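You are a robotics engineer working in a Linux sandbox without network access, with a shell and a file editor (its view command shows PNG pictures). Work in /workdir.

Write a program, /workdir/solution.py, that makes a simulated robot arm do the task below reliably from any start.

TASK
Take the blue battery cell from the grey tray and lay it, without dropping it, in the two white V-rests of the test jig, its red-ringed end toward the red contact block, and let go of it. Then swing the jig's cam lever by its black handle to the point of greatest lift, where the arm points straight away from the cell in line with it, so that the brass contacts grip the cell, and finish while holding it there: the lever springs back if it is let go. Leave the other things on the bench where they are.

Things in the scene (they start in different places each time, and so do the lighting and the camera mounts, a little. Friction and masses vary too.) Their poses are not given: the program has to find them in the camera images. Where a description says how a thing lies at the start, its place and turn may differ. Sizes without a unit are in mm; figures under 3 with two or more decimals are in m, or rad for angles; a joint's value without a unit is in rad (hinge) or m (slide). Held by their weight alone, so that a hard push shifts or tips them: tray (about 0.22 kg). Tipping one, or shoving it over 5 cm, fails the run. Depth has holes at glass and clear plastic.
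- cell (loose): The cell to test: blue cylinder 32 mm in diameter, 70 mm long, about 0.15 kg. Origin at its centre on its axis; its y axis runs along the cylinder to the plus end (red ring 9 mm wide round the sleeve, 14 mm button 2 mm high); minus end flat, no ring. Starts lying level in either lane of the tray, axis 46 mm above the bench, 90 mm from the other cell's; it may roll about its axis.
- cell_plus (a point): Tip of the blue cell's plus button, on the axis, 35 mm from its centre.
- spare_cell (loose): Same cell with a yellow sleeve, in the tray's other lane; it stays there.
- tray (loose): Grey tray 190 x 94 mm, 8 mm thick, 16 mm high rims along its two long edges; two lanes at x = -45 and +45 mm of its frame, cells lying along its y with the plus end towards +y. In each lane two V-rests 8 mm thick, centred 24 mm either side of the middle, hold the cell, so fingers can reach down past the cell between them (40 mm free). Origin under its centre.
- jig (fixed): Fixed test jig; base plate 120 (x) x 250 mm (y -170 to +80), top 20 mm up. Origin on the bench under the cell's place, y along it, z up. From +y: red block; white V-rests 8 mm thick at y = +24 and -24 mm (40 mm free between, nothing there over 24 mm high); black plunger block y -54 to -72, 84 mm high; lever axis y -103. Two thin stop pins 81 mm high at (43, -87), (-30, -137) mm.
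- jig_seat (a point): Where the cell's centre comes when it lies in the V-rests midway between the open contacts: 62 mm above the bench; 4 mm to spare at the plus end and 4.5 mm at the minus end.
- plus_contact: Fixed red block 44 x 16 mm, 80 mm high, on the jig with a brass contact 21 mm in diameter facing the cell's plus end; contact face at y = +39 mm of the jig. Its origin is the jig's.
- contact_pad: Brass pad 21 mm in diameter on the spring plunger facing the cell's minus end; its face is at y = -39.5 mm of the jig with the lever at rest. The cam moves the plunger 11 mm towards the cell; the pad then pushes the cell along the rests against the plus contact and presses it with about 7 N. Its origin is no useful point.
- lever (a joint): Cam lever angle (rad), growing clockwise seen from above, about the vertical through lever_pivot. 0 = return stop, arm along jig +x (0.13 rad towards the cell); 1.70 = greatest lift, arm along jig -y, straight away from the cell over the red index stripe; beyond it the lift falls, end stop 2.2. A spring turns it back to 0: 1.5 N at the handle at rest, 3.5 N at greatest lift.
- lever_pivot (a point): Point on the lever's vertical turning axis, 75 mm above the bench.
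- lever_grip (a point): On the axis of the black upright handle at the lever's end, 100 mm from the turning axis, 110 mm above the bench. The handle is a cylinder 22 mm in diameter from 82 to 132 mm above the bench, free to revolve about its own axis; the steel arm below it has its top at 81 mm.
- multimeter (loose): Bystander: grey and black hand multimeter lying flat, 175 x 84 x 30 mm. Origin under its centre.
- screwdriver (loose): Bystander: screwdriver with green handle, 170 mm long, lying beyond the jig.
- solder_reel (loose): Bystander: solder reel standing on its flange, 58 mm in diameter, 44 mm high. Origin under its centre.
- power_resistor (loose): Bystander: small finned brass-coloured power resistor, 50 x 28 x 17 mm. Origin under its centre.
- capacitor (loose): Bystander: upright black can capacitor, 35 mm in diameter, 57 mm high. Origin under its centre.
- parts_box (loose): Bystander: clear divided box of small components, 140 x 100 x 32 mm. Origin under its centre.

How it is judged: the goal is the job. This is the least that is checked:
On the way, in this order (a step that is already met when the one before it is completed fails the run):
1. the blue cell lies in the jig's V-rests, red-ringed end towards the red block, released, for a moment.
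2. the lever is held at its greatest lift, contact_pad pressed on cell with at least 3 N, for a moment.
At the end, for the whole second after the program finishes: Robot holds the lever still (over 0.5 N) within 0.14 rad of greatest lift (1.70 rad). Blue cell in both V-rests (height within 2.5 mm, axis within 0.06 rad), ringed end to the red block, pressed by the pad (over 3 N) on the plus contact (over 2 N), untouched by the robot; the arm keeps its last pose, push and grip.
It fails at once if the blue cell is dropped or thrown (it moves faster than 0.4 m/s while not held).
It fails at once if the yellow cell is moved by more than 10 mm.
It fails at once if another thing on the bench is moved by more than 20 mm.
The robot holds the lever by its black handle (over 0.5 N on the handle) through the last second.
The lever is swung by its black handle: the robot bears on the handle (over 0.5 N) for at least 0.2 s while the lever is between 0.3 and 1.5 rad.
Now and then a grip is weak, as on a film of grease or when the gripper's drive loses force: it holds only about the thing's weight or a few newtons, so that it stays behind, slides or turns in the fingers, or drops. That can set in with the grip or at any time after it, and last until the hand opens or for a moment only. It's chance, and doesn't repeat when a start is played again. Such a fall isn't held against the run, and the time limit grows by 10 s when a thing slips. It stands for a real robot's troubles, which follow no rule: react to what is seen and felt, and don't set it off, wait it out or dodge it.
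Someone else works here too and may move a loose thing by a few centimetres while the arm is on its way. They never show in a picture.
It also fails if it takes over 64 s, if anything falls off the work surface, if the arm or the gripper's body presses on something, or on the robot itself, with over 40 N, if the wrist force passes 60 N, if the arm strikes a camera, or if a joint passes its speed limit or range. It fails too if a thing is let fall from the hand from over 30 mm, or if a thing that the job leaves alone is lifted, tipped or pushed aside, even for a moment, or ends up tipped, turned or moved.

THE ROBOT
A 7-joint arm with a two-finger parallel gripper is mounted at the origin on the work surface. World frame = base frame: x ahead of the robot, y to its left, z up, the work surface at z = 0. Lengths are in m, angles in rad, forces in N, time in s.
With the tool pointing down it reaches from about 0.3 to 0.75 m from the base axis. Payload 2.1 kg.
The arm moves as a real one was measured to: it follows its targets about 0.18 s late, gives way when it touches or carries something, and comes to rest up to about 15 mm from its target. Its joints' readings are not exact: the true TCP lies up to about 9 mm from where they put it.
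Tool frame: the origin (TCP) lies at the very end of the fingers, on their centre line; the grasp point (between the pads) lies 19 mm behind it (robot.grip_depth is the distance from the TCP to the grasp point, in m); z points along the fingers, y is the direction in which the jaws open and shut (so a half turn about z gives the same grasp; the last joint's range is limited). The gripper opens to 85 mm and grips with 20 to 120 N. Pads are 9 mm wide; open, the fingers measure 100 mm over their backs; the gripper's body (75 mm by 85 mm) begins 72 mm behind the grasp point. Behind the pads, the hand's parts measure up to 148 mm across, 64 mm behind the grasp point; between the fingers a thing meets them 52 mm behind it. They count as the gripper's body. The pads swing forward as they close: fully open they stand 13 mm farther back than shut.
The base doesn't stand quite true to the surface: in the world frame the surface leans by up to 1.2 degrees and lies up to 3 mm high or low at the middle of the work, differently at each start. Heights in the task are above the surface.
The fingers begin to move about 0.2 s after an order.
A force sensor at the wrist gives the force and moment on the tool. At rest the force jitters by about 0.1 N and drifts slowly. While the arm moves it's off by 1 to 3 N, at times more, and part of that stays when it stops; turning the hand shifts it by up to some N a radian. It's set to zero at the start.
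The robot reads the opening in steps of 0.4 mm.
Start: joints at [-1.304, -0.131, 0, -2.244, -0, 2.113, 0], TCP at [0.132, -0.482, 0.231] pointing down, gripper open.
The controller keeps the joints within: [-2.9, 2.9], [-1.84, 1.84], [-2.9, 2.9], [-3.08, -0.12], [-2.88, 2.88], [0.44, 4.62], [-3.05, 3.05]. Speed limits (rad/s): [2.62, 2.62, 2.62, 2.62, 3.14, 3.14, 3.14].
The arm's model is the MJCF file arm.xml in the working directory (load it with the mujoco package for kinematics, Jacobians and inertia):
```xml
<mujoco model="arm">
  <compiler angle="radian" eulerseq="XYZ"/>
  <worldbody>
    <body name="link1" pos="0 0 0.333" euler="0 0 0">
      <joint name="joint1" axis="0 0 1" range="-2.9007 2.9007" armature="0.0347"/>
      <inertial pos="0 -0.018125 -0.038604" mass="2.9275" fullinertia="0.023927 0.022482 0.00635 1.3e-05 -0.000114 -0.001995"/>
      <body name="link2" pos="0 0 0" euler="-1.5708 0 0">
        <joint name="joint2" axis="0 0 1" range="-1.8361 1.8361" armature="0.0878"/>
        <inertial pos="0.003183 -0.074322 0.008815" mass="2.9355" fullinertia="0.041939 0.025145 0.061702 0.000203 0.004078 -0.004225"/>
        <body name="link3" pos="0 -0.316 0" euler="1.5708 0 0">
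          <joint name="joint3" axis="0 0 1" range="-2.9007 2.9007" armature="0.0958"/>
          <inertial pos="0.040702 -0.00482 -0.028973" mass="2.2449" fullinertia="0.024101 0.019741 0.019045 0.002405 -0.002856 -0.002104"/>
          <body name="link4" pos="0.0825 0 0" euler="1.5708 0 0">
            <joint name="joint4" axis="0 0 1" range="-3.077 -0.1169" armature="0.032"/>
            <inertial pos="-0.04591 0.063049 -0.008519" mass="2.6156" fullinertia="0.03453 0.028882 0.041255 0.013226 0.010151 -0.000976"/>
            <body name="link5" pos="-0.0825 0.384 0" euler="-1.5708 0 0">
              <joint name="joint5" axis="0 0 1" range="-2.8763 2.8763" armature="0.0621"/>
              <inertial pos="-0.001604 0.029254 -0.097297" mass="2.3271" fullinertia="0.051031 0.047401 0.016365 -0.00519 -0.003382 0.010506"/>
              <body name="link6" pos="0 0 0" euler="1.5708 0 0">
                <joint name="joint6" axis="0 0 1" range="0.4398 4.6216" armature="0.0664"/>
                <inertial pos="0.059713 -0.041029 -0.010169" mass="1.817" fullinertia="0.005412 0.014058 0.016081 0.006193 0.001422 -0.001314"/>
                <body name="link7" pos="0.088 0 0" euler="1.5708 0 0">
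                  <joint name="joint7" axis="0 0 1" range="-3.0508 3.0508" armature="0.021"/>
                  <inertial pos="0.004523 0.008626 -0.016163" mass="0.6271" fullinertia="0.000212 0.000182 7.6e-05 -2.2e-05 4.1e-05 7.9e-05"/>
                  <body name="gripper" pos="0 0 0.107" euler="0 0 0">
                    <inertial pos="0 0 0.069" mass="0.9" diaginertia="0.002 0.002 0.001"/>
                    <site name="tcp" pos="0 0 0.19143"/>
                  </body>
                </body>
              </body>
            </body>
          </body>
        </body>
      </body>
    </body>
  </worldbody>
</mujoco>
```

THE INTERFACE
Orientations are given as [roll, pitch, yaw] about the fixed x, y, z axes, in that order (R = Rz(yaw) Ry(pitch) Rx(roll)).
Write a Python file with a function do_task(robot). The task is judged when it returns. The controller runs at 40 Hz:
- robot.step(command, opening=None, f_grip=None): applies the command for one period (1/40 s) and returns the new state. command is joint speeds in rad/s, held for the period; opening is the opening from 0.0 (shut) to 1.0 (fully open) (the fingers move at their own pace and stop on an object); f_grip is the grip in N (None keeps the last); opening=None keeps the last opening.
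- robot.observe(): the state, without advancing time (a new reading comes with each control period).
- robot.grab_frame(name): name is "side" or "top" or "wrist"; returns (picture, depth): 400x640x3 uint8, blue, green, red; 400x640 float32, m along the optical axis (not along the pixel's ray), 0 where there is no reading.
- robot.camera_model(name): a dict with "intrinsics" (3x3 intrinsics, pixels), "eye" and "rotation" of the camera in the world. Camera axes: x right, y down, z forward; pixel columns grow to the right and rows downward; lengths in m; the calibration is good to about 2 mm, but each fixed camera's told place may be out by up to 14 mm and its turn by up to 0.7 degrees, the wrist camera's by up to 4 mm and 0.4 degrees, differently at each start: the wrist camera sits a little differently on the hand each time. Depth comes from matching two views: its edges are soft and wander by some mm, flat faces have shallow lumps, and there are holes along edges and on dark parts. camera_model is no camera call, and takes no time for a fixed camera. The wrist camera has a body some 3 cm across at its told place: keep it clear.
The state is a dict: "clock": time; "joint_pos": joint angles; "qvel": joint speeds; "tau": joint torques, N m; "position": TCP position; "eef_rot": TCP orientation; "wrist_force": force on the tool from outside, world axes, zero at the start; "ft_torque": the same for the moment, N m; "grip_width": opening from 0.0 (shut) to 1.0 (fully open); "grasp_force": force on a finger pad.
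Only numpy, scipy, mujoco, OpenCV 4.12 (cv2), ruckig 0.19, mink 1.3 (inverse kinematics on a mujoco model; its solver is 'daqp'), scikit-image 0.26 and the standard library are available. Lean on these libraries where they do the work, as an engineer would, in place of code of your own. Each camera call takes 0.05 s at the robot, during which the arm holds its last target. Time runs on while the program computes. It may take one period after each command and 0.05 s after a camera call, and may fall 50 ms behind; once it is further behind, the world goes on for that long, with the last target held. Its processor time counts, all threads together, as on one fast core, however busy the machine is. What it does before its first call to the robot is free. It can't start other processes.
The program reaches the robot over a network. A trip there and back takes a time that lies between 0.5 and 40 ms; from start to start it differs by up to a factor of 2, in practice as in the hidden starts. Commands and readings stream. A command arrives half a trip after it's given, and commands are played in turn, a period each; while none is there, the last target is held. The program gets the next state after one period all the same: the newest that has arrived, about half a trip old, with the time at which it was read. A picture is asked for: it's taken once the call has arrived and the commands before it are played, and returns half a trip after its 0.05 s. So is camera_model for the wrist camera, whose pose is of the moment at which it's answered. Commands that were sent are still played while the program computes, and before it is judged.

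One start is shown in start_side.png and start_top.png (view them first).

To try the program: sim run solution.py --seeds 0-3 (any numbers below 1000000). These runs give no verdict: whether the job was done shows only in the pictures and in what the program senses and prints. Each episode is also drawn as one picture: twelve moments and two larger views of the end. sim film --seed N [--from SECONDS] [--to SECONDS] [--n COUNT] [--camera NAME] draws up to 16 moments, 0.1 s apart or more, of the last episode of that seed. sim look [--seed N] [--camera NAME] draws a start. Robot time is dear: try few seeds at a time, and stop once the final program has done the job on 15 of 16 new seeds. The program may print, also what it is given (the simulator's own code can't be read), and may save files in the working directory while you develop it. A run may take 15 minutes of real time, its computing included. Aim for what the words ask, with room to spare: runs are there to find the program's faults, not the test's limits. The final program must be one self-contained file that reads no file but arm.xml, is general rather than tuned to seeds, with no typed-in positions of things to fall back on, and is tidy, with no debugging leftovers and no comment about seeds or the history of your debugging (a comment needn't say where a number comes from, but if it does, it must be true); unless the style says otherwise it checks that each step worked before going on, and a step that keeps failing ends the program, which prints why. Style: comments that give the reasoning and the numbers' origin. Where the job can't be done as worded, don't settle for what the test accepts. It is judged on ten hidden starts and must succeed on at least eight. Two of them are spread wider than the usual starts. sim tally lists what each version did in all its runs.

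View /workdir/start_side.png

View /workdir/start_top.png

```bash
cd /workdir; ls -la; sim --help; sim run --help; sim look --help; sim film --help; nproc; python -V
```

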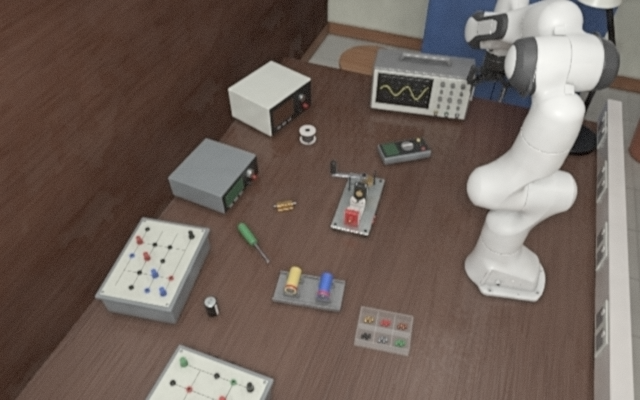

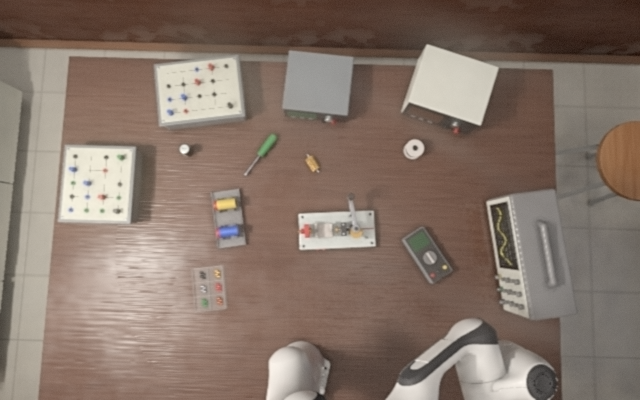

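```text
total 664
drwxr-xr-x  3 agent agent   4096 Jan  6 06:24 .
drwxr-xr-x 23 root  root    4096 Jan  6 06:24 ..
-rw-r--r--  1 agent agent   2522 Jan  1  1970 arm.xml
drwxr-xr-x  2 agent agent   4096 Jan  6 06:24 pics
-rw-r--r--  1 agent agent 346995 Jan  1  1970 start_side.png
-rw-r--r--  1 agent agent 313445 Jan  1  1970 start_top.png
usage: sim [-h] {run,look,film,tally} ...

positional arguments:
  {run,look,film,tally}

options:
  -h, --help            show this help message and exit
usage: sim run [-h] [--seeds SEEDS] [--film] program

positional arguments:
  program

options:
  -h, --help     show this help message and exit
  --seeds SEEDS
  --film
usage: sim look [-h] [--seed SEED] [--camera CAMERA]

options:
  -h, --help       show this help message and exit
  --seed SEED
  --camera CAMERA
usage: sim film [-h] [--seed SEED] [--from START] [--to STOP] [--n N]
                [--camera CAMERA]

options:
  -h, --help       show this help message and exit
  --seed SEED
  --from START
  --to STOP
  --n N
  --camera CAMERA
4
Python 3.13.15
```

```bash
cd /workdir; for s in 1 2 3 4 5 6; do sim look --seed $s --camera top; done; sim look --seed 1 --camera wrist; ls pics; sim tally
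```

```text
picture: /workdir/pics/look_1.png
picture: /workdir/pics/look_2.png
picture: /workdir/pics/look_3.png
picture: /workdir/pics/look_4.png
picture: /workdir/pics/look_5.png
picture: /workdir/pics/look_6.png
picture: /workdir/pics/look_7.png
look_1.png
look_2.png
look_3.png
look_4.png
look_5.png
look_6.png
look_7.png
no runs yet
```

```bash
cd /workdir; python -c "
import cv2,numpy as np
I=[cv2.imread(f'pics/look_{i}.png') for i in range(1,8)]
print([i.shape for i in I])
cv2.imwrite('m.png',np.vstack([np.hstack(I[i:i+2]) for i in (0,2,4)]))"
```

View /workdir/m.png

View /workdir/pics/look_7.png

```text
[(400, 640, 3), (400, 640, 3), (400, 640, 3), (400, 640, 3), (400, 640, 3), (400, 640, 3), (400, 640, 3)]
```

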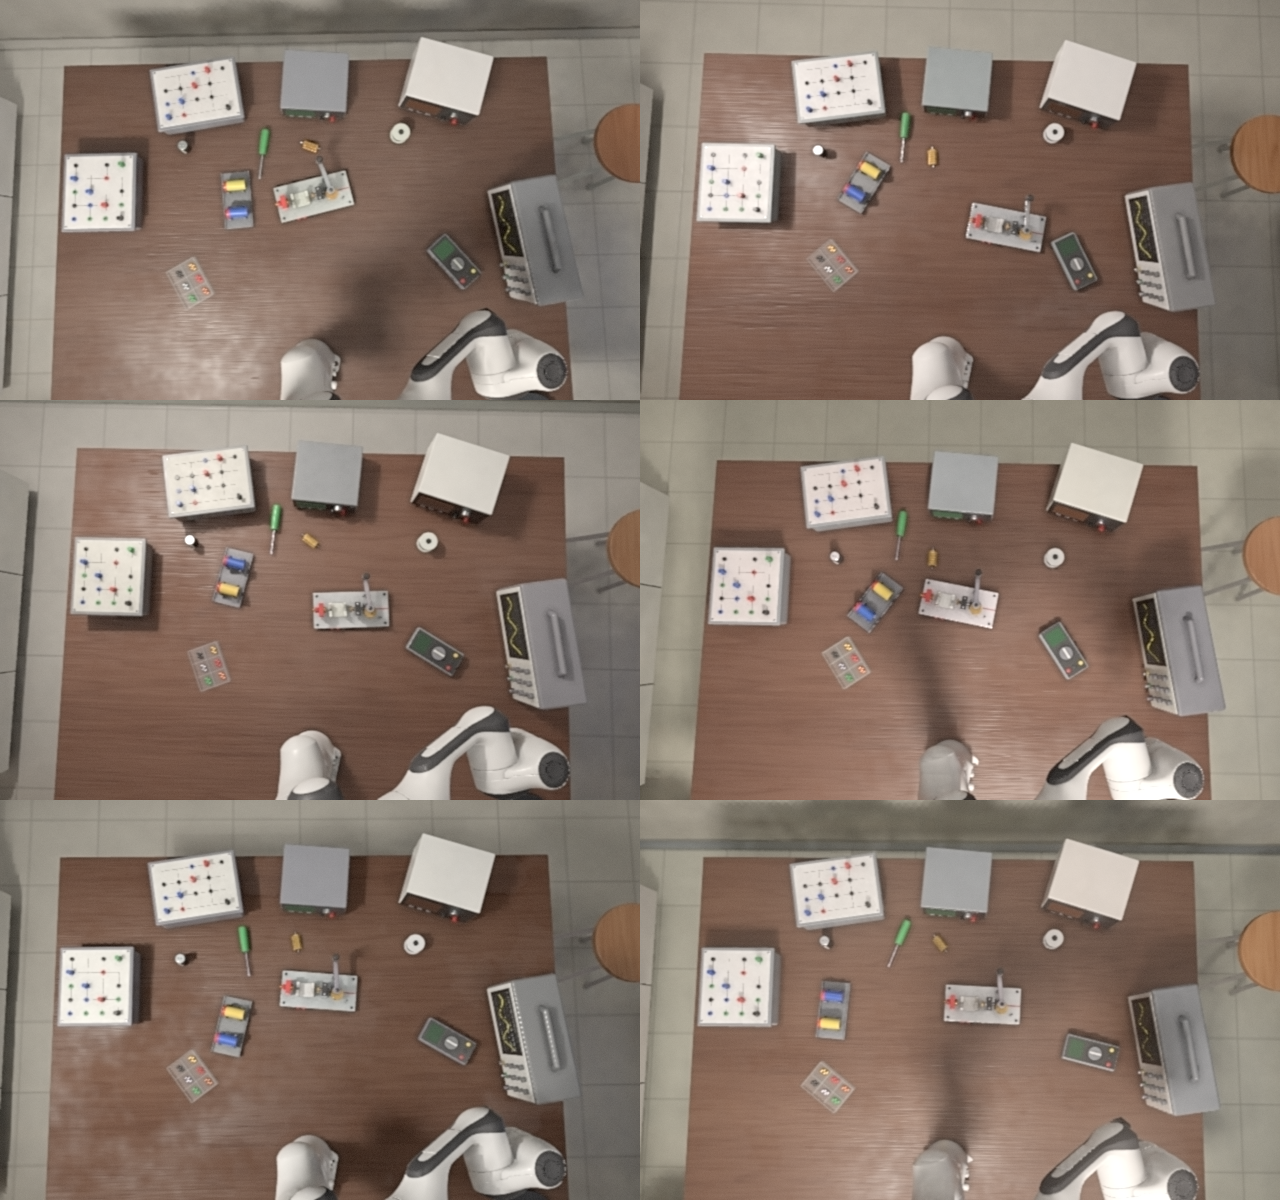

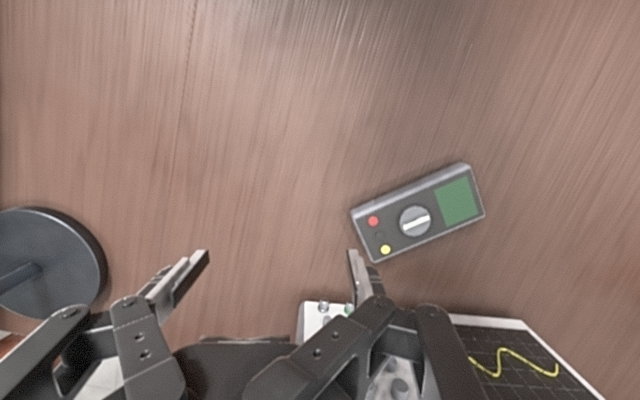

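```bash
cd /workdir; mkdir -p d; cat > p0.py <<'E'
import numpy as np,pickle,time
np.set_printoptions(precision=4,suppress=True)
def do_task(robot):
    s=robot.observe(); print(s); print([a for a in dir(robot) if a[0]!='_'])
    D={}
    for n in ('top','side','wrist'):
        D[n]=(*robot.grab_frame(n),robot.camera_model(n),robot.observe()); print(n,D[n][2],robot.observe()['clock'])
    L=[]
    for k in range(100):
        c=np.zeros(7)
        if 5<k<=45: c[:]=np.array([.4,-.15,0,.15,0,0.1,.3])*np.sin((k-5)/40*np.pi)**2
        L.append((c,robot.step(c,opening=0. if k>50 else 1.)))
    D['closed']=(*robot.grab_frame('wrist'),robot.camera_model('wrist'),robot.observe())
    pickle.dump((D,L),open('d/p0.pkl','wb'))
E
sim run p0.py --seeds 0; python -c "
import pickle,numpy as np,cv2
from scipy.spatial.transform import Rotation as Ro
np.set_printoptions(precision=4,suppress=True,linewidth=200)
D,L=pickle.load(open('d/p0.pkl','rb'))
im,dp,c,s=D['wrist'];R=Ro.from_euler('xyz',s['eef_rot']).as_matrix()
print(R,R.T@(np.array(c['eye'])-s['position']),R.T@np.array(c['rotation']))
q=L[0][1]['joint_pos'].copy()
for c,s in L[::2]:
    pass
for i,(c,s) in enumerate(L):
    q=q+c/40
    if i%3==0: print(round(s['clock'],3),s['joint_pos']-q,s['wrist_force'],round(s['grip_width'],3),s['grasp_force'])
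o=[]
for n in ('wrist','closed','top'):
    im,dp=D[n][:2];m=dp[dp>0]; print(m.min(),m.max())
    lo,hi=np.percentile(m,[1,90])
    v=cv2.applyColorMap(np.uint8(np.clip((dp-lo)/(hi-lo),0,1)*255),cv2.COLORMAP_TURBO);v[dp==0]=0;o.append(np.hstack([im,v]))
cv2.imwrite('m.png',np.vstack(o))
"
```

View /workdir/m.png

```text
seed 0: ran (4.18 s)
  peaks (forces smoothed over 0.04 s; joint_speed as a share of its limit): {'wrist_N': 1.47, 'joint_speed': 0.16}
  printed:
    {'clock': 0.0, 'joint_pos': array([-1.304 , -0.1313,  0.    , -2.2445, -0.    ,  2.1125,  0.    ]), 'qvel': array([-0.0015, -0.0005, -0.0011,  0.0002,  0.0007,  0.0024, -0.0004]), 'tau': array([ -0.0727, -26.1105,  -0.2107,  23.3121,   0.689 ,   2.4338,
             0.0209]), 'position': array([ 0.1317, -0.482 ,  0.2311]), 'eef_rot': array([ 3.1416,  0.0007, -1.304 ]), 'wrist_force': array([0., 0., 0.]), 'ft_torque': array([-0.0042, -0.0027, -0.0064]), 'grasp_force': 0.0, 'grip_width': 1.0018735362997657}
    ['MotionError', 'camera_model', 'grab_frame', 'grip_depth', 'observe', 'step']
    top {'intrinsics': array([[444.2245,   0.    , 316.1946],
           [  0.    , 444.2245, 194.5412],
           [  0.    ,   0.    ,   1.    ]]), 'eye': array([ 0.4111, -0.0467,  1.4841]), 'rotation': array([-3.0504,  0.0103, -1.5838])} 0.0667
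    side {'intrinsics': array([[513.1837,   0.    , 326.5553],
           [  0.    , 513.1837, 198.0821],
           [  0.    ,   0.    ,   1.    ]]), 'eye': array([0.1452, 0.97  , 1.2165]), 'rotation': array([-2.3862, -0.0145, -2.758 ])} 0.1417
    wrist {'intrinsics': array([[278.2837,   0.    , 317.506 ],
           [  0.    , 278.2837, 199.8153],
           [  0.    ,   0.    ,   1.    ]]), 'eye': array([ 0.1317, -0.3982,  0.402 ]), 'rotation': array([ 2.8519, -0.0001,  0.2667])} 0.25
seed 0 drawn, picture: /workdir/pics/film_1_0.png
1 run
[[ 0.2636 -0.9646 -0.0002]
 [-0.9646 -0.2636  0.0006]
 [-0.0006 -0.     -1.    ]] [-0.081  -0.022  -0.1709] [ 0.7518 -2.751  -0.2672]
0.275 [0. 0. 0. 0. 0. 0. 0.] [ 0.024  -0.0005  0.1311] 1.002 0.0
0.35 [-0. -0.  0. -0.  0.  0. -0.] [0.0515 0.119  0.1481] 1.002 0.0
0.425 [-0.0001  0.      0.     -0.     -0.     -0.     -0.    ] [-0.049  -0.0919  0.1034] 1.002 0.0
0.5 [-0.0018  0.0007  0.     -0.0007  0.     -0.0004 -0.0014] [-0.0038 -0.1213  0.0814] 1.002 0.0
0.575 [-0.0081  0.003   0.     -0.003  -0.     -0.002  -0.006 ] [-0.0136 -0.0327 -0.1027] 1.002 0.0
0.65 [-0.0207  0.0078  0.     -0.0078  0.     -0.0052 -0.0155] [-0.1251 -0.0256  0.1346] 1.002 0.0
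0.725 [-0.0392  0.0151  0.     -0.0151  0.     -0.0101 -0.0302] [-0.909  -0.5061 -0.1894] 1.002 0.0
0.8 [-0.0595  0.0247  0.     -0.0243  0.     -0.0145 -0.0494] [-1.5207  0.4516 -0.9792] 1.002 0.0
0.875 [-0.077   0.0351  0.     -0.0321 -0.     -0.0158 -0.0689] [-1.5473 -0.2321 -1.565 ] 1.002 0.0
0.95 [-0.0874  0.0435 -0.     -0.036   0.     -0.0155 -0.0801] [-1.95   -1.3499 -2.0496] 1.002 0.0
1.025 [-0.088   0.0475  0.     -0.0356  0.     -0.0147 -0.0821] [ 1.6464  0.9109 -0.7062] 1.002 0.0
1.1 [-0.0787  0.0463  0.     -0.0314  0.     -0.0138 -0.0758] [-0.0458 -0.3109 -0.9818] 1.002 0.0
1.175 [-0.0621  0.0403  0.0002 -0.0247  0.     -0.0127 -0.0634] [ 0.5522 -1.0874  0.0689] 1.002 0.0
1.25 [-0.0422  0.0308  0.001  -0.0173 -0.     -0.0114 -0.0482] [0.1992 0.2382 0.4576] 1.002 0.0
1.325 [-0.0235  0.0202  0.002  -0.0107 -0.     -0.0102 -0.0337] [-0.3915  0.6268  0.088 ] 1.002 0.0
1.4 [-0.0095  0.0109  0.0026 -0.0065 -0.     -0.0093 -0.0231] [ 0.8065  2.2516 -0.1548] 1.002 0.0
1.475 [-0.0025  0.0048  0.0026 -0.005  -0.     -0.0086 -0.0183] [0.4901 0.6876 0.4942] 1.002 0.0
1.55 [-0.0014  0.0022  0.0026 -0.0049 -0.     -0.0079 -0.0176] [-0.5516  0.3205  0.0994] 1.002 0.0
1.625 [-0.0014  0.0021  0.0025 -0.0049  0.     -0.0073 -0.0177] [-0.224   0.3834 -0.1601] 1.002 0.0
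1.7 [-0.0014  0.0022  0.0025 -0.0049 -0.     -0.0072 -0.0177] [-0.1396  0.1844 -0.5221] 1.002 0.0
1.775 [-0.0014  0.0021  0.0025 -0.0049 -0.     -0.0071 -0.0176] [-0.1343  0.4366 -0.6324] 0.984 0.0
1.85 [-0.0014  0.0021  0.0025 -0.0049  0.     -0.007  -0.0177] [ 0.1502  0.2124 -0.7694] 0.858 0.0
1.925 [-0.0014  0.0022  0.0025 -0.0049  0.     -0.007  -0.0176] [ 0.2673  0.2209 -0.7182] 0.727 0.0
2.0 [-0.0014  0.0021  0.0025 -0.0049  0.     -0.007  -0.0177] [ 0.0192  0.0731 -0.5722] 0.592 0.0
2.075 [-0.0014  0.0021  0.0025 -0.0049  0.     -0.007  -0.0177] [ 0.0279  0.1953 -0.7742] 0.462 0.0
2.15 [-0.0014  0.0021  0.0025 -0.0049 -0.     -0.007  -0.0177] [-0.1248  0.3633 -0.9102] 0.331 0.0
2.225 [-0.0014  0.0021  0.0025 -0.0049 -0.     -0.007  -0.0177] [-0.2316  0.3981 -0.6663] 0.2 0.0
2.3 [-0.0014  0.0021  0.0025 -0.0049 -0.     -0.007  -0.0176] [-0.2444  0.4668 -0.6317] 0.065 0.0
2.375 [-0.0014  0.0021  0.0025 -0.0049  0.     -0.007  -0.0176] [-0.22    0.2554 -0.7092] 0.0 0.0
2.45 [-0.0014  0.0021  0.0025 -0.0049  0.     -0.007  -0.0176] [-0.2049  0.4445 -0.7781] 0.0 0.0
2.525 [-0.0014  0.0021  0.0025 -0.0049  0.     -0.007  -0.0176] [-0.1835  0.243  -0.7539] 0.0 0.0
2.6 [-0.0014  0.0021  0.0025 -0.0049 -0.     -0.007  -0.0177] [-0.1082  0.3073 -0.6812] 0.0 0.0
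2.675 [-0.0014  0.0021  0.0025 -0.0049  0.     -0.007  -0.0176] [-0.0768  0.4036 -0.7944] 0.0 0.0
2.75 [-0.0014  0.0021  0.0025 -0.0049  0.     -0.007  -0.0177] [-0.2345  0.3611 -0.7221] 0.0 0.0
0.06409017 1.4965937
0.064335 2.1112132
0.7726446 2.3595667
```

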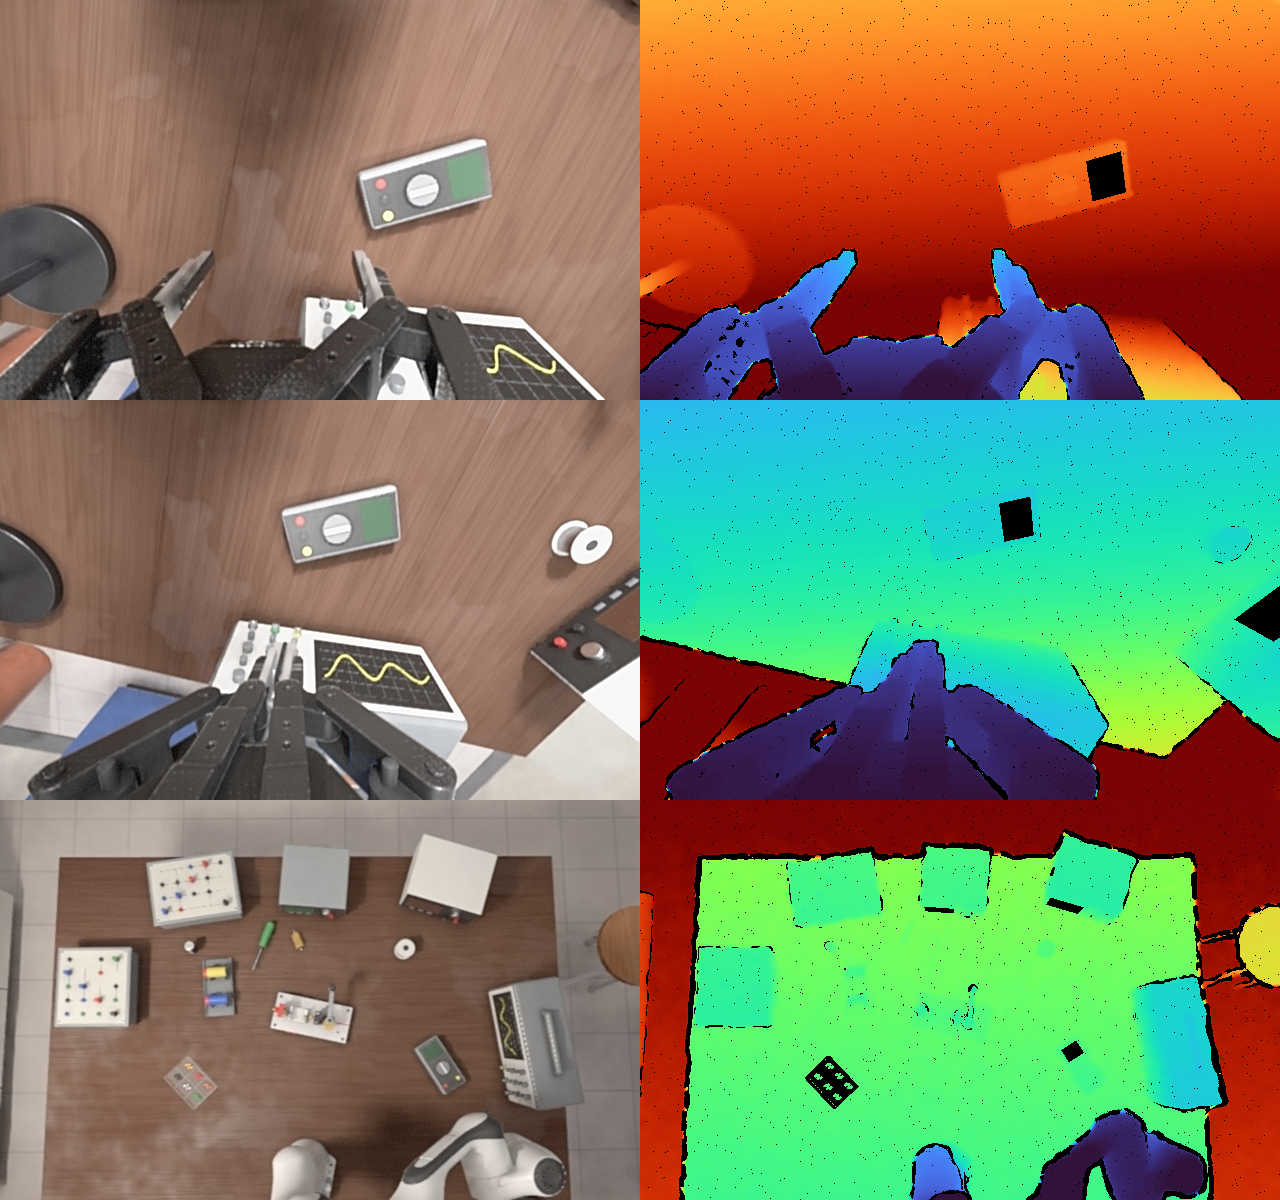

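```bash
cd /workdir; cat > vz.py <<'E'
import pickle,numpy as np,cv2
from scipy.spatial.transform import Rotation as Ro
np.set_printoptions(precision=4,suppress=True,linewidth=200)
def cloud(dp,c):
    K=c['intrinsics'];v,u=np.mgrid[:400,:640]
    P=np.stack([(u-K[0,2])/K[0,0]*dp,(v-K[1,2])/K[1,1]*dp,dp],-1)
    return P@Ro.from_euler('xyz',c['rotation']).as_matrix().T+c['eye']
def col(z,lo,hi,ok):
    v=cv2.applyColorMap(np.uint8(np.clip((z-lo)/(hi-lo),0,1)*255),cv2.COLORMAP_TURBO);v[~ok]=0;return v
E
python -c "
from vz import *
D,L=pickle.load(open('d/p0.pkl','rb'))
for n in ('wrist','closed'):
  im,dp,c,s=D[n];R=Ro.from_euler('xyz',s['eef_rot']).as_matrix()
  print(R.T@(np.array(c['eye'])-s['position']),Ro.from_matrix(R.T@Ro.from_euler('xyz',c['rotation']).as_matrix()).as_euler('xyz'))
im,dp,c,s=D['top'];P=cloud(dp,c)
print(P[200,218],P[210,280],P[224,340],P[190,333])
a=np.vstack([im[150:260,180:380],col(P[...,2],-.02,.14,dp>0)[150:260,180:380]])
cv2.imwrite('m.png',cv2.resize(a,None,fx=5,fy=5,interpolation=0))
"
```

View /workdir/m.png

```text
[-0.081  -0.022  -0.1709] [-0.2903  0.0001 -1.5707]
[-0.081  -0.022  -0.1709] [-0.2903  0.0001 -1.5707]
[0.5273 0.2805 0.0712] [0.4916 0.0807 0.0883] [ 0.4464 -0.1096  0.0354] [ 0.5487 -0.086   0.1255]
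```

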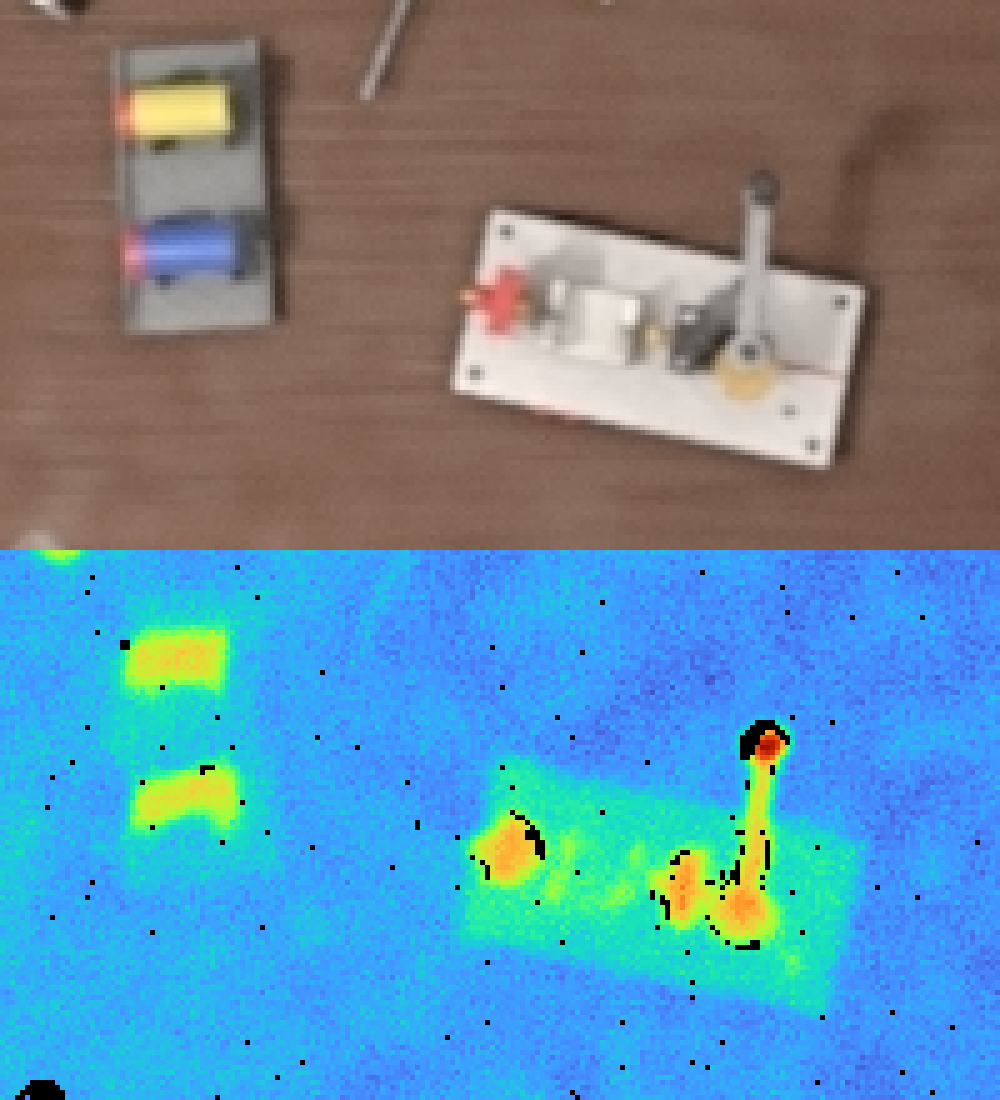

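```bash
cd /workdir; cat > p1.py <<'E'
import numpy as np,pickle,time,mujoco,mink,ruckig
from scipy.spatial.transform import Rotation as Ro
np.set_printoptions(precision=4,suppress=True)
DT=1/40
def down(yaw): return Ro.from_euler('xyz',[np.pi,0,yaw]).as_matrix()
class Arm:
    def __init__(s,robot):
        s.model=mujoco.MjModel.from_xml_path('arm.xml'); s.cfg=mink.Configuration(s.model)
        s.task=mink.FrameTask('tcp','site',1.,1.); s.post=mink.PostureTask(s.model,[0,0,.03,0,0,0,0]); s.post.set_target(np.zeros(7))
        s.robot=robot; s.st=robot.observe(); s.sent=s.st['joint_pos'].copy(); s.cfg.update(s.sent)
        s.p=s.st['position'].copy(); s.yaw=s.st['eef_rot'][2]; s.bias=np.zeros(7); s.L=[]; s.op=1.
    def tick(s,p,yaw):
        s.p,s.yaw=p,yaw
        s.task.set_target(mink.SE3.from_rotation_and_translation(mink.SO3.from_matrix(down(yaw)),p))
        for _ in range(2): s.cfg.integrate_inplace(mink.solve_ik(s.cfg,[s.task,s.post],1.,'daqp',1e-6),1.)
        c=np.clip((s.cfg.q+s.bias-s.sent)/DT,-2,2); s.sent+=c*DT
        s.st=s.robot.step(c,opening=s.op); s.L.append((s.cfg.q.copy(),s.sent.copy(),p.copy(),yaw,s.st))
    def move(s,p,yaw,v=.4):
        p=np.array(p,float);p0,y0=s.p,s.yaw
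        T=max(np.linalg.norm(p-p0)/v,abs(yaw-y0)/1.2,.3)*1.5+.2;n=int(T/DT)
        for k in range(1,n+1):
            u=k/n;u=u**3*(10-15*u+6*u*u);s.tick(p0+u*(p-p0),y0+u*(yaw-y0))
    def settle(s,T=1.5,k=.06):
        for i in range(int(T/DT)):
            if i>10: s.bias+=k*(s.cfg.q-s.st['joint_pos'])
            s.tick(s.p,s.yaw)
def do_task(robot):
    a=Arm(robot);D={}
    def snap(n):
        D[n]=(*robot.grab_frame('wrist'),robot.camera_model('wrist'),robot.observe())
    snap('start')
    h=-np.pi/2
    a.move([.35,-.25,.28],-1.3);a.move([.527,.28,.16],h);a.settle();snap('c1')
    a.op=.7
    a.move([.527,.28,.09],h);a.settle();snap('c2')
    a.move([.527,.28,.18],h);a.move([.485,.0,.18],h-.2);a.settle();snap('j1')
    a.op=.38
    a.move([.485,.035,.11],h-.2);a.settle();snap('j2')
    a.op=1
    a.move([.485,.035,.19],h-.2);a.move([.565,-.075,.17],-.1);a.settle();snap('l1')
    a.move([.485,.035,.19],-h-.2);a.settle();snap('j3')
    pickle.dump((D,a.L),open('d/p1.pkl','wb'))
E
sim run p1.py --seeds 0; python -c "
from vz import *
D,L=pickle.load(open('d/p1.pkl','rb'))
o=[]
for n in list(D)[1:]:
  im,dp,c,s=D[n];P=cloud(dp,c);o.append(np.hstack([im,col(P[...,2],-.01,.14,dp>0)]))
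cv2.imwrite('m.png',np.vstack(o[:3]));cv2.imwrite('m2.png',np.vstack(o[3:]))
for q,sent,p,y,s in L[::8]: print(round(s['clock'],2),np.round((s['position']-p)*1e3,1),np.round((sent-s['joint_pos'])*1e3,1),np.round(s['wrist_force'],1))
"
```

View /workdir/m.png

View /workdir/m2.png

```text
seed 0: ran (22.92 s, 0.07 s of it while the program computed)
  peaks (forces smoothed over 0.04 s; joint_speed as a share of its limit): {'wrist_N': 1.92, 'joint_speed': 0.49}
seed 0 drawn, picture: /workdir/pics/film_2_0.png
1 run
0.12 [-0. -0. -0.] [ 0.  -0.5  0.  -0.7 -0.   0.8  0. ] [0.1 0.  0.1]
0.32 [-7.  -7.5 -1.6] [ 17.7 -17.7   0.  -15.4  -0.   -1.7  17.6] [-0.  -0.1  0.1]
0.52 [-31.7 -36.4  -9.2] [ 85.5 -85.1   0.  -67.1   0.  -15.2  93.3] [-1.2 -0.5 -0.8]
0.72 [-51.9 -68.7 -19.6] [ 162.7 -149.2    0.  -100.8    0.   -41.4  175.1] [-2.6 -2.3 -0.8]
0.92 [-52.8 -77.4 -20.3] [ 196.9 -132.1   -0.8  -74.2   -0.   -48.1  211.3] [-0.8 -1.7 -2.7]
1.12 [-38.3 -59.6 -13.8] [164.8 -62.5  -6.2 -21.5  -0.  -37.7 178. ] [-0.7  1.7  0.3]
1.32 [-16.4 -28.7  -7.4] [ 83.9 -17.3  -9.3   4.6  -0.  -25.9  96.8] [-1.1  1.3 -0.4]
1.52 [ 1.  -4.7 -6.1] [ 15.7 -10.3  -9.4   8.   -0.  -24.   29.1] [ 1.   2.  -0.2]
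1.72 [ 2.  -5.4 -5.2] [ 15.3 -13.6  -8.9   2.6  -0.  -21.6  29.8] [ 0.1  0.5 -0.3]
1.92 [ -4.1 -24.   -0.7] [ 59.5 -28.2  -8.6 -22.   -0.  -10.8  79.4] [ 0.2 -0.5 -0. ]
2.12 [ -9.6 -49.3   6.3] [120.  -47.4  -8.6 -58.3  -0.   11.9 149.5] [-1.2 -1.3  1.3]
2.32 [-16.9 -69.   11.7] [176.4 -39.5  -8.6 -69.4   0.   48.4 217.5] [-1.1  1.1  2.4]
2.52 [-22.6 -82.5  16.9] [211.7  16.2  -8.6 -35.4  -0.   71.9 262.6] [-1.3 -1.2 -0.7]
2.72 [-30.1 -87.1  23. ] [208.4 114.   -8.6  43.8  -0.   76.3 265.1] [ 0.8  2.8 -2.2]
2.92 [-37.7 -84.3  22.3] [172.5 188.9  -8.6 136.2  -0.   46.8 229.4] [ 2.   0.3 -0.7]
3.12 [-38.7 -74.5  18.7] [125.3 201.2  -8.6 183.5  -0.   11.3 176.4] [ 1.   0.8 -1. ]
3.32 [-32.2 -56.4  13. ] [ 80.7 162.6  -8.6 172.4  -0.  -10.5 121.8] [ 2.1 -2.2 -0.2]
3.52 [-22.7 -33.3   4.7] [ 43.3 100.5  -8.6 123.3  -0.  -18.6  73. ] [ 1.5  1.6 -1.5]
3.72 [-12.3 -12.   -2.7] [ 17.2  40.5  -8.6  64.4   0.  -21.9  36.4] [ 0.1  0.2 -0.5]
3.92 [-5.2 -1.8 -5.9] [  7.5   8.4  -8.6  29.1  -0.  -22.   20.8] [ 0.7  0.6 -0.9]
4.12 [-3.  -0.9 -5.2] [  8.    5.2  -8.7  24.1  -0.  -23.4  20.9] [ 0.4 -0.2  0. ]
4.32 [-2.4 -0.7 -4.6] [ 11.6   7.5 -12.4  33.3  -0.  -33.9  28.1] [ 0.4  0.2 -0.5]
4.52 [-1.3 -0.8 -2.4] [ 15.2   9.9 -15.2  36.1  -0.  -36.8  27.8] [ 0.4 -0.1 -0.3]
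4.72 [-0.4 -0.9  0.3] [ 16.9  12.2 -15.7  33.6  -0.  -32.1  25. ] [ 0.2 -0.2  0.1]
4.92 [-0.1 -0.4  1.4] [ 15.7  13.2 -14.5  30.6  -0.  -27.7  22. ] [ 0.5  0.  -0.1]
5.12 [0.1 0.1 0.7] [ 13.9  11.6 -13.4  28.3  -0.  -26.1  20. ] [-0.1 -0.1 -0.3]
5.32 [ 0.1  0.2 -0.2] [ 12.9   9.2 -12.6  26.7  -0.  -25.5  19.2] [ 0.3 -0.2 -0.4]
5.62 [ 0.1  0.1 12.9] [ 12.9  26.3 -12.5  14.1  -0.    4.5  19.2] [ 0.1 -0.   0. ]
5.83 [-1.2 -0.6 44.4] [ 12.9  70.9 -12.5 -14.1  -0.   87.8  19.2] [ 0.5 -1.   1.1]
6.03 [ 1.4  0.7 28.8] [ 12.9  41.6 -12.4 -14.3  -0.   63.5  19.2] [0.4 0.6 1.2]
6.22 [ 1.5  0.7 -2.7] [ 12.6 -14.7 -12.   -9.8  -0.   12.5  19.2] [-0.3 -1.3 -1.3]
6.42 [ 1.6  0.7 -5.5] [ 12.3 -27.5 -11.6 -19.   -0.   16.4  18.8] [ 0.1 -0.  -0.2]
6.62 [ 3.3  1.7 -3.8] [ 11.7 -39.7 -11.1 -37.3  -0.   27.7  18. ] [-0.  0. -0.]
6.83 [ 5.7  2.9 -0.8] [ 11.1 -47.3 -10.5 -53.5  -0.   32.3  17.2] [ 0.7 -0.  -0.1]
7.03 [4.5 2.3 0.6] [ 10.5 -46.  -10.  -54.6  -0.1  29.8  16.5] [ 0.4 -0.4 -0.3]
7.22 [1.6 0.8 0.7] [ 10.  -39.8  -9.4 -45.5  -0.1  24.5  15.7] [ 0.5  0.3 -0.2]
7.42 [-0.6 -0.4  0.4] [  9.4 -33.8  -8.8 -35.9  -0.1  20.3  14.9] [ 0.2 -0.  -0.3]
7.73 [-1.3 -0.7 -1.1] [  9.1 -33.5  -8.5 -31.2  -0.1  15.9  14.4] [ 0.9  0.2 -0.2]
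7.93 [ -0.9  -0.5 -33.7] [  9.1 -85.1  -8.5 -11.9  -0.1 -56.8  14.5] [ 0.6  1.  -0.7]
8.13 [  0.3   0.1 -59.1] [   9.1 -109.9   -8.5   26.9   -0.1 -131.7   14.5] [-0.4 -0.6 -1.7]
8.33 [ -1.   -0.4 -17.5] [  8.9 -40.   -8.5   9.3  -0.1 -50.1  14.3] [ 0.8 -2.3  2.4]
8.53 [-0.1 14.8  6.2] [-13.4 -26.   -8.4 -34.3  -0.1  -2.1   3.6] [0.2 0.4 0.7]
8.73 [ 7.2 59.   1.6] [ -85.3 -107.8   -2.6 -134.5   -0.1   27.   -38. ] [1.8 1.8 0.8]
8.93 [15.5 91.2 -5. ] [-149.2 -168.7   -0.5 -195.8   -0.1   50.4  -99.7] [-2.4  1.4  0.4]
9.13 [19.7 83.  -3.9] [-154.9 -145.7    3.1 -162.7   -0.1   45.1 -109.7] [ 2.  -1.6  1.3]
9.33 [11.4 44.6 -1.5] [-96.1 -84.    8.3 -91.7  -0.1  33.9 -71.4] [ 1.9 -2.3 -1.1]
9.53 [-0.2  7.5 -1.2] [-23.5 -40.6   9.5 -41.6  -0.1  24.6 -25.4] [ 0.9 -1.8 -0.5]
9.73 [-4.3  0.1 -1.9] [ -7.8 -28.8   9.  -25.8  -0.1  19.5 -16.9] [ 0.7 -0.7 -0.2]
9.93 [-4.6  1.1 -2.4] [-13.2 -26.6  11.9 -20.2  -0.1  17.1 -26.8] [ 0.6 -0.4  0.1]
10.13 [-4.1  1.8 -2.3] [-21.9 -23.3  18.  -13.6  -0.1  13.6 -37.8] [ 1.3  0.  -0.4]
10.33 [-3.5  2.6 -2.1] [-29.1 -19.9  21.5  -6.9  -0.1   8.9 -37.4] [ 1.1 -0.4 -0.2]
10.53 [-3.2  1.7 -2. ] [-28.4 -16.5  20.2  -0.2  -0.1   4.3 -31.8] [ 0.8 -0.2  0. ]
10.73 [-3.1  0.3 -1.9] [-24.4 -13.1  17.9   6.4  -0.1   0.1 -26.2] [ 0.8 -0.5  0. ]
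10.93 [-1.9 -0.2 -0.9] [-21.5  -9.7  16.1  10.3  -0.1  -3.9 -23.6] [ 0.8 -0.5 -0.5]
11.24 [ 0.1 -1.2  3.2] [-18.4  -4.8  15.2   6.   -0.1   0.1 -20.6] [ 0.5 -0.2 -0.5]
11.44 [  0.2 -15.6  33.3] [ 12.6  44.   13.7 -25.3  -0.1  80.1  10.5] [ 0.3 -1.1 -0.7]
11.64 [  2.8 -23.6  50.8] [ 36.1  81.9   6.4 -31.7  -0.1 116.6  44.5] [ 0.9 -1.8  3.4]
11.84 [ 2.3 -8.  16.8] [ 8.  18.9  2.8 -6.3 -0.1 34.5 26.6] [-0.1 -0.8 -0.8]
12.04 [ 1.5 -2.9  1.4] [ -0.9 -16.1   1.4  -4.6  -0.1   8.   19.1] [ 0.6 -0.9 -1.2]
12.24 [ 1.8 -2.9  1.5] [  9.2 -16.5  -5.8  -7.5  -0.1   9.8  38.3] [ 0.7  0.  -0.2]
12.44 [ 1.8 -2.7  1.5] [ 18.9 -17.  -13.  -10.4  -0.1  12.1  40.4] [0.2 0.1 0.1]
12.64 [ 1.6 -0.7  1.5] [ 23.3 -17.5 -19.4 -13.3  -0.1  14.3  32.1] [0.5 0.1 0.1]
12.84 [1.5 0.9 1.5] [ 20.4 -18.  -19.9 -16.3  -0.1  16.7  23.3] [ 0.8 -0.   0.1]
13.04 [1.5 0.8 1.5] [ 17.  -18.4 -17.  -19.2  -0.1  19.   19.4] [ 1.1 -0.4  0.2]
13.24 [1.5 0.2 1.5] [ 15.  -18.9 -14.2 -22.   -0.1  21.2  17.6] [ 0.9 -0.4 -0.1]
13.56 [  0.8   0.  -10.4] [ 14.2 -40.7 -13.2 -12.3  -0.1  -9.7  17.4] [ 0.2 -0.2 -0.1]
13.76 [  2.1   0.2 -50.1] [  14.1 -109.4  -13.2   26.8   -0.1 -123.9   17.4] [ 0.9 -0.4 -1.2]
13.96 [  2.6   0.2 -42.5] [  14.1  -85.8  -13.2   30.9   -0.1 -106.8   17.4] [-1.7 -0.8  1.6]
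14.16 [ 2.9  0.6 -4.3] [ 13.5 -15.5 -13.2   4.4  -0.1 -24.7  12.4] [0.6 0.9 1.8]
14.36 [0.  3.4 1.9] [  7.3   3.9 -13.2   9.6  -0.1 -14.3 -37. ] [ 0.5 -0.3 -0.3]
14.56 [-5.5 10.4  2.7] [  -8.2   18.6  -12.6   24.    -0.1  -12.8 -142.9] [ 0.7 -0.2 -0.2]
14.76 [-14.1  17.9   2.9] [ -30.7   40.6   -5.3   47.8   -0.1  -10.8 -238.4] [0.  0.3 0.2]
14.96 [-20.   21.9   4.2] [ -40.4   58.7   -2.4   66.3   -0.1   -9.3 -310.4] [-0.8 -0.2  0.9]
15.16 [-22.3  23.1   5.4] [ -42.1   67.7   -0.7   76.1   -0.1   -9.4 -349.3] [-1.8  1.3 -0.3]
15.36 [-22.4  22.7   5.6] [ -39.8   68.9    0.2   80.1   -0.1  -11.4 -350.3] [-0.2 -0.9 -1. ]
15.56 [-20.2  20.2   5.2] [ -34.2   63.2    0.8   77.4   -0.1  -14.7 -313. ] [-1.  -1.6 -0. ]
15.76 [-16.2  16.1   4.2] [ -26.3   51.5    1.1   67.7   -0.1  -18.3 -244.7] [ 0.1 -0.2 -0.6]
15.96 [-11.2  11.3   2.8] [ -18.1   35.9    1.2   52.9   -0.1  -20.7 -160.2] [-1.5 -0.1 -0.7]
16.16 [-6.4  7.   1.6] [-11.4  20.9   1.1  37.3  -0.1 -21.7 -81.2] [-2.  -0.9 -0.2]
16.36 [-3.5  5.   0.9] [ -8.6  11.9   1.2  27.5  -0.1 -21.8 -36.1] [-2.1 -1.3 -0.1]
16.56 [-2.8  4.9  1.1] [ -8.5  10.6   1.2  25.6  -0.1 -21.8 -26.9] [-2.1 -0.7 -0.4]
16.76 [-2.6  4.8  1.2] [-20.   24.    8.7  44.9  -0.1 -40.2 -45.2] [-2.4 -0.1 -0.3]
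16.96 [-1.8  2.5  1.1] [-27.1  29.   16.3  51.8  -0.1 -47.1 -44.4] [-2.5 -1.4 -0.4]
17.16 [-0.9 -1.1  0.3] [-28.6  23.8  23.1  44.8  -0.1 -41.3 -33.5] [-2.5 -0.4  0.4]
17.36 [ 0.4 -2.2 -0.5] [-25.8  15.3  23.5  34.4  -0.1 -34.4 -25.1] [-2.4 -1.3 -0.3]
17.56 [ 1.1 -1.1 -0.8] [-23.3   9.3  20.3  27.2  -0.1 -30.1 -22.1] [-2.6 -1.  -1. ]
17.76 [ 1.3 -0.  -0.7] [-21.8   6.4  17.4  23.5  -0.1 -28.1 -20.2] [-2.8 -0.7 -0.4]
18.07 [ 1.8 -0.7 -0.8] [-19.9   4.4  16.5  21.3  -0.2 -27.7 -27.3] [-2.4 -0.6 -0.1]
18.27 [ 5.1 -4.7 -1.6] [-12.7  -7.4  15.6   7.6  -0.2 -25.9 -74. ] [-2.3 -1.1 -0.1]
18.48 [ 12.6 -12.3  -3.6] [   4.3  -34.3   10.7  -22.8   -0.2  -20.5 -144.3] [-2.  -1.  -0.6]
18.68 [ 23.2 -20.7  -6.6] [  25.4  -72.     3.9  -64.6   -0.1  -12.4 -212.2] [-1.5 -1.4 -0.1]
18.88 [ 29.8 -24.4  -8.1] [  35.2  -94.1    2.2  -86.8   -0.2   -9.3 -259.6] [-2.3  0.3 -0.5]
19.07 [ 31.  -23.6  -7.2] [  38.   -95.5    1.   -87.1   -0.2   -9.  -272.9] [-4.2 -2.4 -1.7]
19.27 [ 28.7 -20.1  -5.5] [  35.3  -85.6    0.2  -75.5   -0.2  -10.4 -247.8] [-4.2 -2.6 -0.5]
19.48 [ 24.  -14.6  -4.1] [  26.7  -70.1   -0.3  -58.3   -0.1  -11.6 -191.3] [-3.4 -3.3 -0.6]
19.68 [18.2 -8.1 -2.7] [  14.3  -52.5   -0.3  -40.1   -0.2  -12.  -119.3] [-2.5 -2.5 -1.1]
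19.88 [13.3 -2.9 -1.6] [  3.5 -37.6  -0.4 -25.5  -0.1 -12.2 -55.5] [-2.9 -3.9 -1. ]
20.07 [11.2 -1.4 -1.4] [  0.  -31.6  -0.4 -19.1  -0.1 -12.2 -27.2] [-1.5 -2.9 -0.3]
20.27 [10.8 -1.4 -1.6] [  4.  -39.2  -3.7 -27.2  -0.1  -8.8 -21.7] [-1.6 -3.6 -0.2]
20.48 [ 9.5 -1.2 -1.8] [ 14.  -56.7 -12.4 -46.1  -0.2   0.1 -19.8] [-1.3 -3.5 -0.1]
20.68 [ 4.   0.2 -1.2] [ 19.9 -57.4 -21.1 -47.9  -0.2   9.  -18.5] [-1.1 -3.4 -0.8]
20.88 [-1.7  1.   0.5] [ 19.3 -45.  -23.9 -39.2  -0.2  18.  -17.2] [-1.5 -3.8 -0.1]
21.07 [-4.9  0.3  1.7] [ 16.3 -31.9 -20.8 -30.3  -0.2  26.4 -15.9] [-1.5 -3.6 -0.1]
21.27 [-4.2 -0.4  1.5] [ 13.9 -25.3 -17.  -24.5  -0.2  26.2 -14.6] [-1.6 -3.1  0.2]
```

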